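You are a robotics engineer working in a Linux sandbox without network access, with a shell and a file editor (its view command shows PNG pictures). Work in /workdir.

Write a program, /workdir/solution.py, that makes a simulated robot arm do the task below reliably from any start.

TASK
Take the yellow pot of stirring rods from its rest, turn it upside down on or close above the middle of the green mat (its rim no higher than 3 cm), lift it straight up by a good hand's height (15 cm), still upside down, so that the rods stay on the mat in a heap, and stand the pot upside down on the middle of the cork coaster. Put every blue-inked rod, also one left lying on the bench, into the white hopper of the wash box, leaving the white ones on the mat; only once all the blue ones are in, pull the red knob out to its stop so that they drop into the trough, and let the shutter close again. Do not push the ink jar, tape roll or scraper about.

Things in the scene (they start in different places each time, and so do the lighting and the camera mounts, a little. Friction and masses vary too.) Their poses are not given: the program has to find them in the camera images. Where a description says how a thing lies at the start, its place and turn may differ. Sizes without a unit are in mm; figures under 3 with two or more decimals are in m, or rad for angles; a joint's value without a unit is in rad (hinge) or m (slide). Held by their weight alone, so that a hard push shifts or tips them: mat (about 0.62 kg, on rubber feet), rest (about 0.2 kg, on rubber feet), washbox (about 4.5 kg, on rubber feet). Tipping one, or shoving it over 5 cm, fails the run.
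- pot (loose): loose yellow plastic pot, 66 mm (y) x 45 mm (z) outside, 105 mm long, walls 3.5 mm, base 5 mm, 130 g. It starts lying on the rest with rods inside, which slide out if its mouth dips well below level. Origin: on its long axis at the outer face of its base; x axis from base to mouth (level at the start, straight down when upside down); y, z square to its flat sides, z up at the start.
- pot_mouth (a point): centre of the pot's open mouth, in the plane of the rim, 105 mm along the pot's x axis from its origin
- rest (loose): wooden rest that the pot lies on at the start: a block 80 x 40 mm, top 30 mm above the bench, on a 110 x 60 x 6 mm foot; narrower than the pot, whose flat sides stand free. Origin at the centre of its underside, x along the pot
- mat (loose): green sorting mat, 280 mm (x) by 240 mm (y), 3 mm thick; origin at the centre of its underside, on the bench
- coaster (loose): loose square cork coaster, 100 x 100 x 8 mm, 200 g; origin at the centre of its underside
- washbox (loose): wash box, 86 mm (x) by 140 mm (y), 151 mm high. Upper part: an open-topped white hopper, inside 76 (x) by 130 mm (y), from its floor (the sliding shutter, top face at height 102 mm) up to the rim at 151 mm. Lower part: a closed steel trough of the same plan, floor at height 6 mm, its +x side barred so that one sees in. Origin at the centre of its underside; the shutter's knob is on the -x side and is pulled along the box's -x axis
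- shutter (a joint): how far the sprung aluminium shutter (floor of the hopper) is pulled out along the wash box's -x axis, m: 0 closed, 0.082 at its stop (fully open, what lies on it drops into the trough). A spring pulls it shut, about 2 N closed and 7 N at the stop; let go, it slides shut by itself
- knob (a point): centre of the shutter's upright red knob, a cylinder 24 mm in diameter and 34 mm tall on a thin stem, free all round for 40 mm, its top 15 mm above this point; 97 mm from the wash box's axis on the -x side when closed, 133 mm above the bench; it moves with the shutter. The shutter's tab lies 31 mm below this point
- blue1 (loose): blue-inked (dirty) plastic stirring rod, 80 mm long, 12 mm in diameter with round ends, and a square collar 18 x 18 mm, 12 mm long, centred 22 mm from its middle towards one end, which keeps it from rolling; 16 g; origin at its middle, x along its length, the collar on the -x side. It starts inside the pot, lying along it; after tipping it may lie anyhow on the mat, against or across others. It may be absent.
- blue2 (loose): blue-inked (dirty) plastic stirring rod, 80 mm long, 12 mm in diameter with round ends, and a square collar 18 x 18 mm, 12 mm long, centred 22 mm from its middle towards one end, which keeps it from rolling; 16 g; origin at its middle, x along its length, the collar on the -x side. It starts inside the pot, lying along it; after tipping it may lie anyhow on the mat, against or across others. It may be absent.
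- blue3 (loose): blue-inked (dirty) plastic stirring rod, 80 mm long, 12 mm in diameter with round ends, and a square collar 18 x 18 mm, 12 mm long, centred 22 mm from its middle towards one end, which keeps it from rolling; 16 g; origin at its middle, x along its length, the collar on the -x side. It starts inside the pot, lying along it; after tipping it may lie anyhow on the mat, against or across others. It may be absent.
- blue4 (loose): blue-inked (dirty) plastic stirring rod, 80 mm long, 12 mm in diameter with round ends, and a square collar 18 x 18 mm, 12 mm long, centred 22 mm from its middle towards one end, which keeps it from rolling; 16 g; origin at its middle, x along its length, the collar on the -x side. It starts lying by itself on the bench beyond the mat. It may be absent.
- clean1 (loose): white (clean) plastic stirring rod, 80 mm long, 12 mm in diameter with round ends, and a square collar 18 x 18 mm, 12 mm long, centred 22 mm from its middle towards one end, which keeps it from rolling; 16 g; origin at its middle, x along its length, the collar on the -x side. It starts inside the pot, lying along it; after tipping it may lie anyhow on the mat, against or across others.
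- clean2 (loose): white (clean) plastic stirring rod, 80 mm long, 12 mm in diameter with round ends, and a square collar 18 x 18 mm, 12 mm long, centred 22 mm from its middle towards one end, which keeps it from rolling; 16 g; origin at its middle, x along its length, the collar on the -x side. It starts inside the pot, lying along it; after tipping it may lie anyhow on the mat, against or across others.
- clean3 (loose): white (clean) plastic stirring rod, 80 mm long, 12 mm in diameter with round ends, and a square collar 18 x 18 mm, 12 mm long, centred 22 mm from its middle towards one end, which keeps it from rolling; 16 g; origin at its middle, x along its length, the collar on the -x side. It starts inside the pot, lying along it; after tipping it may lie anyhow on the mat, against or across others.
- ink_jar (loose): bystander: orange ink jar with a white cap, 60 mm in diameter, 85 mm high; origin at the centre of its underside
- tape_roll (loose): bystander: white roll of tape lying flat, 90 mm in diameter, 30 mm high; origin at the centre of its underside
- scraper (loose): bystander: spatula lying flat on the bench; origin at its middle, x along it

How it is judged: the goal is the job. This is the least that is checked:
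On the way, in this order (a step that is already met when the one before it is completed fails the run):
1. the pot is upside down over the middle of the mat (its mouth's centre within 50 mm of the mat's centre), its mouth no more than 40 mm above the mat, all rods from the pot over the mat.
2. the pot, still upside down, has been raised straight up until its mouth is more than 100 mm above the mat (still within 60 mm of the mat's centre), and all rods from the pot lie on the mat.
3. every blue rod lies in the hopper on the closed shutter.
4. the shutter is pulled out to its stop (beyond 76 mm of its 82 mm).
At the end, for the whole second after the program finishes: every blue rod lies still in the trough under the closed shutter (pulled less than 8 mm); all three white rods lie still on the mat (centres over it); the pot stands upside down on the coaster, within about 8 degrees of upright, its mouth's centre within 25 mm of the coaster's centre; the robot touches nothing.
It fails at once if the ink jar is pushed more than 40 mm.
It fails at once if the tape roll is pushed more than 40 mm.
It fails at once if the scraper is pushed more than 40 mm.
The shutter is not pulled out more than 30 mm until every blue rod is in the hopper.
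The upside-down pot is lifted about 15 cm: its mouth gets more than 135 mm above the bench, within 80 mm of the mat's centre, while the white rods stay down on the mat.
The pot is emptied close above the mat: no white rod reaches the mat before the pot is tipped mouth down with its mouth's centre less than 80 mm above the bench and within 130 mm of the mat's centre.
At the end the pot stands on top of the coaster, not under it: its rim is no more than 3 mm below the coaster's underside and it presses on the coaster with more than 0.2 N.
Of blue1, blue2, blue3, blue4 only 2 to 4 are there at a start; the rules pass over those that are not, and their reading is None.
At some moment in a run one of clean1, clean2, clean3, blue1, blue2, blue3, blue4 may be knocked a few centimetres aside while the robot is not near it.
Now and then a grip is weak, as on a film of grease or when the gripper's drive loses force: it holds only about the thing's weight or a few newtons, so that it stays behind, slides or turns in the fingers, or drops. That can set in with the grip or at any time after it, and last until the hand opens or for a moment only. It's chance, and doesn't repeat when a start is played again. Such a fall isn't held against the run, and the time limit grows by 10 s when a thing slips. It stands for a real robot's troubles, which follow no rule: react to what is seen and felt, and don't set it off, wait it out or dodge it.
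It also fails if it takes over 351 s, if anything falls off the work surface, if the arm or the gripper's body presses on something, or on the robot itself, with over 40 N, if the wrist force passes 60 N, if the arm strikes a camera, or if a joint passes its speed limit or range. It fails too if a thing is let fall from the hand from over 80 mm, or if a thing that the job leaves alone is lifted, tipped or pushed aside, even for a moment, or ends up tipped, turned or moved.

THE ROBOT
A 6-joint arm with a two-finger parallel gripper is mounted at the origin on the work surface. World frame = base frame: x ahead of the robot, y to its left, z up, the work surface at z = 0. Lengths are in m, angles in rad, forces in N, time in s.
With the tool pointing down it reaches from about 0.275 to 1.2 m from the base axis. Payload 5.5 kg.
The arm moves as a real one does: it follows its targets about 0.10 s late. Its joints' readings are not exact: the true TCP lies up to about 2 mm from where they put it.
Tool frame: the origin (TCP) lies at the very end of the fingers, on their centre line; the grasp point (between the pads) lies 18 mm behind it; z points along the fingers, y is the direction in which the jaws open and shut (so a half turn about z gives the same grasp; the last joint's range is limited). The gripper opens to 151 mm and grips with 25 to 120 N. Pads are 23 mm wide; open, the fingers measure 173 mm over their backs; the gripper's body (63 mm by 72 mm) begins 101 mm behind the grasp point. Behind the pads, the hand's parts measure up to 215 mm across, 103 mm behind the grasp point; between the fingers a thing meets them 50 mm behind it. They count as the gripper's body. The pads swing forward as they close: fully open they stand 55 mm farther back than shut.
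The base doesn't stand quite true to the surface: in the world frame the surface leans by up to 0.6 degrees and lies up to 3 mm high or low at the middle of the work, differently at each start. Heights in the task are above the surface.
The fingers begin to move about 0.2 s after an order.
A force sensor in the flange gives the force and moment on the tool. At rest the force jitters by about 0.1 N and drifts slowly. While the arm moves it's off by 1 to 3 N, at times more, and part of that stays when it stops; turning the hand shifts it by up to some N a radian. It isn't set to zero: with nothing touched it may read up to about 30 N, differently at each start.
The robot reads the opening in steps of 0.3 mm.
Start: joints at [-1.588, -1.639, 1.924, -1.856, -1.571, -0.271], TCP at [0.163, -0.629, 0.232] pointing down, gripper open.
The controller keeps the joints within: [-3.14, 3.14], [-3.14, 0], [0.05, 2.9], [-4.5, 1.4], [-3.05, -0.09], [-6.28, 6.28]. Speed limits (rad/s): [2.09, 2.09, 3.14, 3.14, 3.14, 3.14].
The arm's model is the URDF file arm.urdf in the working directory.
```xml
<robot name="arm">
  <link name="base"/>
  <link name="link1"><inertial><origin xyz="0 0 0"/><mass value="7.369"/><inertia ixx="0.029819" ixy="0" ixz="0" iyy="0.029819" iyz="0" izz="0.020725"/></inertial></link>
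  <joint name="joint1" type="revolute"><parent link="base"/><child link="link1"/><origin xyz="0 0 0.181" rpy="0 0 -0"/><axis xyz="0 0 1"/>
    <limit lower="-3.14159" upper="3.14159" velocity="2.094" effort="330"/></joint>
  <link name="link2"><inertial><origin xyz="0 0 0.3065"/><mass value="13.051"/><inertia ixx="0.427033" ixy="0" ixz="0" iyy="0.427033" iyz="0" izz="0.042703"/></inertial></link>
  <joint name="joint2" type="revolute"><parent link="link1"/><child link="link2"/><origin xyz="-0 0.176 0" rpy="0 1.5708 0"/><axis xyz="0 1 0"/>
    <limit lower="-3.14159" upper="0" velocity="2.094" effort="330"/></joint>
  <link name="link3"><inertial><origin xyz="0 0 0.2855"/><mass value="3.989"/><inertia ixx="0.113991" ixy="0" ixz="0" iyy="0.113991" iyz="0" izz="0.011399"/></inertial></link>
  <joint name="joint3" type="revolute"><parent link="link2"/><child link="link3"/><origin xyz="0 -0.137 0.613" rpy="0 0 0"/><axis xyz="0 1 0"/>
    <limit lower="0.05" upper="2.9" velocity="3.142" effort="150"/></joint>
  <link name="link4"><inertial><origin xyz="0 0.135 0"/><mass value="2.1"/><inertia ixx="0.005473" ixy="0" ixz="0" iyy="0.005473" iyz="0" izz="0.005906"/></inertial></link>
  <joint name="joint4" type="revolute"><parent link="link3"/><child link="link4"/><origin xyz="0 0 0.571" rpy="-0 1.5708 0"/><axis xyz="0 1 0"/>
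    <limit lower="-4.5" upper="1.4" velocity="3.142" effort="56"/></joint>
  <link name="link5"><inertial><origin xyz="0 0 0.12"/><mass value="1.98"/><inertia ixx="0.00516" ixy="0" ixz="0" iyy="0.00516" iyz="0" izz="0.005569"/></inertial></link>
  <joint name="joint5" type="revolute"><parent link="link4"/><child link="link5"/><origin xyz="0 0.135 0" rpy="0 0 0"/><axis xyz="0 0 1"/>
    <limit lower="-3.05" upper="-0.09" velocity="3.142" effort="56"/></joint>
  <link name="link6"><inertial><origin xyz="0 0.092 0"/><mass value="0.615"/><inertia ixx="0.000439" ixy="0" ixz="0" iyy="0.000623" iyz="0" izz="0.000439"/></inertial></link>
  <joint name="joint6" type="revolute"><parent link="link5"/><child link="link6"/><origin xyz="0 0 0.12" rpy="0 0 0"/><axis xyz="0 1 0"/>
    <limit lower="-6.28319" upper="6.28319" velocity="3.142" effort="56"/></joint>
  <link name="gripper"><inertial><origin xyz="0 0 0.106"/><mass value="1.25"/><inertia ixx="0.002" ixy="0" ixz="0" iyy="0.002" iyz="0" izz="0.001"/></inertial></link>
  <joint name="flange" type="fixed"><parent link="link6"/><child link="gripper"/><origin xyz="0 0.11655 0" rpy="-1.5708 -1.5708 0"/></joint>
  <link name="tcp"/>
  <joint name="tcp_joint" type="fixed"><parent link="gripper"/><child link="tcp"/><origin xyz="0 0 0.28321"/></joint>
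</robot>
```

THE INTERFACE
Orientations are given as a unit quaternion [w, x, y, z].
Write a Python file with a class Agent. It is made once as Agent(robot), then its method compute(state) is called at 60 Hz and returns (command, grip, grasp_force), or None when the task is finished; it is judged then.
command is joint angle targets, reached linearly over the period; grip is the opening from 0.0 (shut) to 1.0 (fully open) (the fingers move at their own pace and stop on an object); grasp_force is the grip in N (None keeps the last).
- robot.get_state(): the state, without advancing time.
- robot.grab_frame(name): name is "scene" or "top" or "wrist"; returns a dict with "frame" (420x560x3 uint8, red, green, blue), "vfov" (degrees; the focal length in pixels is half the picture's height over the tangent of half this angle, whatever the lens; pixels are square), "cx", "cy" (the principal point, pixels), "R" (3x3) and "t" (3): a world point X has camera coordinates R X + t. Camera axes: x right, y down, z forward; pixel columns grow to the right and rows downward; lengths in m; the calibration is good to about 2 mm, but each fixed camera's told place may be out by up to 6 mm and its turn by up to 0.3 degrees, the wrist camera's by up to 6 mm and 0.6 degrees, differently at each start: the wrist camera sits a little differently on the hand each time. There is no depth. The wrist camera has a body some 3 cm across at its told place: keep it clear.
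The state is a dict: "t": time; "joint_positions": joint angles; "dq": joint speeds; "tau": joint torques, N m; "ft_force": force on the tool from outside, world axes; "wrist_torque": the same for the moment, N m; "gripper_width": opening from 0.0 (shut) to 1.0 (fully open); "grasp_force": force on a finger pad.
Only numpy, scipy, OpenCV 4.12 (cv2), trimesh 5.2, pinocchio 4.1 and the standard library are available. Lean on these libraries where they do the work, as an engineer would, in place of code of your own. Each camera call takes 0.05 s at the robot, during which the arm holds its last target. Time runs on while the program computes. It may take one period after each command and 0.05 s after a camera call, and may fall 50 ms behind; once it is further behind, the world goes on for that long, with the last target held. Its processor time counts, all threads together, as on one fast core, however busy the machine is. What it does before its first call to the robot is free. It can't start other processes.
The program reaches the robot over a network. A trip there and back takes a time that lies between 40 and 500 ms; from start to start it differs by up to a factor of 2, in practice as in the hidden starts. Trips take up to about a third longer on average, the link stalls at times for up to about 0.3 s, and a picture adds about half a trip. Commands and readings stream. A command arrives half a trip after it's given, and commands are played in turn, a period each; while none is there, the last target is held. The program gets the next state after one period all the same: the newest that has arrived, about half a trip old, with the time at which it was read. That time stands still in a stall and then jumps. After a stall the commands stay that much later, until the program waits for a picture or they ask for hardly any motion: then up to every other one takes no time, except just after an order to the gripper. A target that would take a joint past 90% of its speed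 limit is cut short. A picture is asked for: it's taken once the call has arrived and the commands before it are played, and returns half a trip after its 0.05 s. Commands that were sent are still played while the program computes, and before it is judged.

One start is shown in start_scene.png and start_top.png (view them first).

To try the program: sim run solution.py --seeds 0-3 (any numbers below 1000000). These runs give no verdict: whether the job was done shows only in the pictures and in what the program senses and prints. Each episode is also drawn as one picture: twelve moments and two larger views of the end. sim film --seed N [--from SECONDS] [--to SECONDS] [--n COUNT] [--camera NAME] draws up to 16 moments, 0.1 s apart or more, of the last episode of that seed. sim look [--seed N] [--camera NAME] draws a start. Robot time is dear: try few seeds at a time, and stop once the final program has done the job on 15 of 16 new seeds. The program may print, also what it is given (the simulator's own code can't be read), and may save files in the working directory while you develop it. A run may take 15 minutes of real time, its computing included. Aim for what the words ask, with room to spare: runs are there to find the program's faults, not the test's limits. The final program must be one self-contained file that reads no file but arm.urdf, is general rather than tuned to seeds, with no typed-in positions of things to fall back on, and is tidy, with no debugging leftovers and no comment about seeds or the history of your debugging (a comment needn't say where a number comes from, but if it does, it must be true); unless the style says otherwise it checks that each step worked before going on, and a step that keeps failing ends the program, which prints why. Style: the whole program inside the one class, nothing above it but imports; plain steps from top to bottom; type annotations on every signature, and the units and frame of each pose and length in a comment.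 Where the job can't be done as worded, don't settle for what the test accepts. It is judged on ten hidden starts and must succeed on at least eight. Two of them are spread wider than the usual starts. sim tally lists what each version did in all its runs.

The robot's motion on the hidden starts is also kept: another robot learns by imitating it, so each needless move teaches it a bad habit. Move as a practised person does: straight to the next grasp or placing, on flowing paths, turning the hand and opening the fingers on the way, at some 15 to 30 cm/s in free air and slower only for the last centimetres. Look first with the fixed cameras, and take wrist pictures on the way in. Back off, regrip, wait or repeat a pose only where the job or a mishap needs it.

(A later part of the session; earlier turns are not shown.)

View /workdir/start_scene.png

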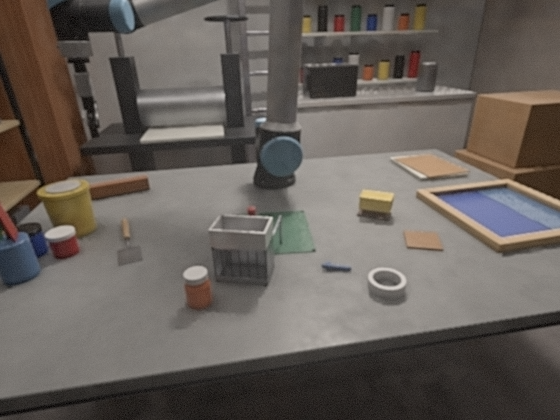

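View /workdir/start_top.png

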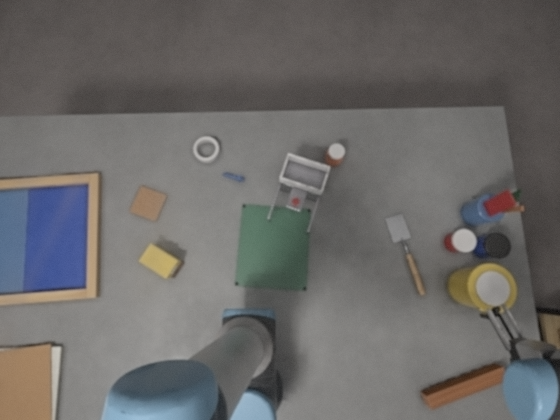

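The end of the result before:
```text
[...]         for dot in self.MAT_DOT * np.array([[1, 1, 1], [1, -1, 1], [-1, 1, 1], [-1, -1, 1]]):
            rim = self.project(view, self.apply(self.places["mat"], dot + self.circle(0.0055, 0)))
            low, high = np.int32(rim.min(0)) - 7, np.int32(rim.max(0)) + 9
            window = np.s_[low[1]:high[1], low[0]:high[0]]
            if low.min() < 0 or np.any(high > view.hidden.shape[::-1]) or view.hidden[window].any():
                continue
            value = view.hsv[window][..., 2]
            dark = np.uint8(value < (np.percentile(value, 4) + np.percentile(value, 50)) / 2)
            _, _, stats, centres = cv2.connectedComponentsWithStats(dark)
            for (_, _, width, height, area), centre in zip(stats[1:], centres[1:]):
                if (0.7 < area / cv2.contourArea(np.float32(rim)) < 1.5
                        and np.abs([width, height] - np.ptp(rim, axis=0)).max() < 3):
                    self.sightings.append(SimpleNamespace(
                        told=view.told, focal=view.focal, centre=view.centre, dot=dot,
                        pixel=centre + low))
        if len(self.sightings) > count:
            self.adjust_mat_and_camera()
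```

```bash
cd /workdir && cat dev/t3.py; cat > dev/t5.py <<'E'
import sys; sys.path.insert(0,'dev'); sys.path.insert(0,'.')
from k import *
ims=[]
for fn in sorted(glob.glob('data/r_1799220655*')):
    S,F=load(fn)
    for f in F:
        if f['name']=='top' and f['tag']!='survey': print(fn,f['st']['t'],f['tag']); ims.append(f['frame'])
sheet(ims,3)
E
python3 dev/t5.py
```

View /workdir/m.png

```text
import sys; sys.path.insert(0,'.')
from k import *
import solution,time
class R:
    def grab_frame(s,n): return s.f
a=solution.Agent(R())
def V(f):
    a.robot.f=f; a.pose=f['p']; a.state=f['st']
    if 'ctx' in f: a.__dict__.update(f['ctx'])
    if f['name']=='wrist' and 'mount' not in f.get('ctx',{}): C=np.eye(4);C[:3,:3]=f['R'].T;C[:3,3]=-f['R'].T@f['t']; a.mount=np.linalg.inv(fk(f['q']))@C
    return a.look(f['name'])
def rodpic(v,rods,img=None,c=None):
    sets=[]
    for r in rods:
        sph=np.random.default_rng(0).normal(size=(200,3)); sph/=np.linalg.norm(sph,axis=1)[:,None]
        sets+=[np.vstack([p+.006*sph for p in a.rod_points(r.ends,np.array([-.034,.034]))]), r.ends[0]+.002*sph]
    u=a.project(v,c).astype(int); x=int(np.clip(u[0]-120,0,320)); y=int(np.clip(u[1]-110,0,200))
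    return draw(a,v,sets,img,k=2,crop=(x,y,x+240,y+220))
def test(fs,ims):
    vs=[V(f) for f in fs]; c=a.apply(a.places['mat'],np.array([0,0,.003]))
    t=time.time(); rods=a.find_rods(vs,c); print('time',round(time.time()-t,2))
    for r in rods: print('  ',r.colour,round(r.score,2),((r.ends[:,2]-c[2])*1e3).round(1),(r.ends[:,:2]*1e3).round(1).ravel())
    t=time.time(); g=a.plan_grasp([r for r in rods if r.colour=='blue'],rods) if setattr(a,'joints',fs[-1]['q']) is None else 0; print('plan',round(time.time()-t,2),g and (round(g.cost,1),g.pose,g.opening,g.margin,g.entry))
    c=np.mean([r.ends.mean(0) for r in rods],0)
    ims+=[rodpic(vs[0],rods,c=c),rodpic(vs[-1],rods,c=c),rodpic(vs[-1],[],a.rod_colours(vs[-1])['blue']/2+.5,c),rodpic(vs[-1],[],a.rod_colours(vs[-1])['white']/2+.5,c)]
if __name__=='__main__':
    ims=[]
    for fn in ['data/old/r_1799218866598.pkl','data/r_1799219146994.pkl','data/r_1799219147134.pkl']:
        S,F=load(fn); test([f for f in F if f['name']=='wrist'][-2:],ims)
    S,F=load(glob.glob('data/p1*')[0]); a.camera_error['wrist']=a.placement(np.array([3.5584,-2.3585,-.069])/1e3,np.radians([.2273,-.0147,.3539])); a.places['mat']=a.placement([.58582,-.07745,-.0007],np.radians([.087,.608,7.7]))
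    a.bench=np.array([-.0106,.0015,-.0007+.0106*.5858+.0015*.077])
    for ij in ((18,23),(26,22)): test([F[i] for i in ij],ims)
    sheet(ims,4)
data/r_1799220655_0a38.pkl 51.4 put_blue_rods_in_hopper
data/r_1799220655_59eb.pkl 45.1333 put_blue_rods_in_hopper
data/r_1799220655_59eb.pkl 48.875 put_blue_rods_in_hopper
data/r_1799220655_6516.pkl 36.1667 put_blue_rods_in_hopper
data/r_1799220655_dfc3.pkl 53.85 put_blue_rods_in_hopper
```

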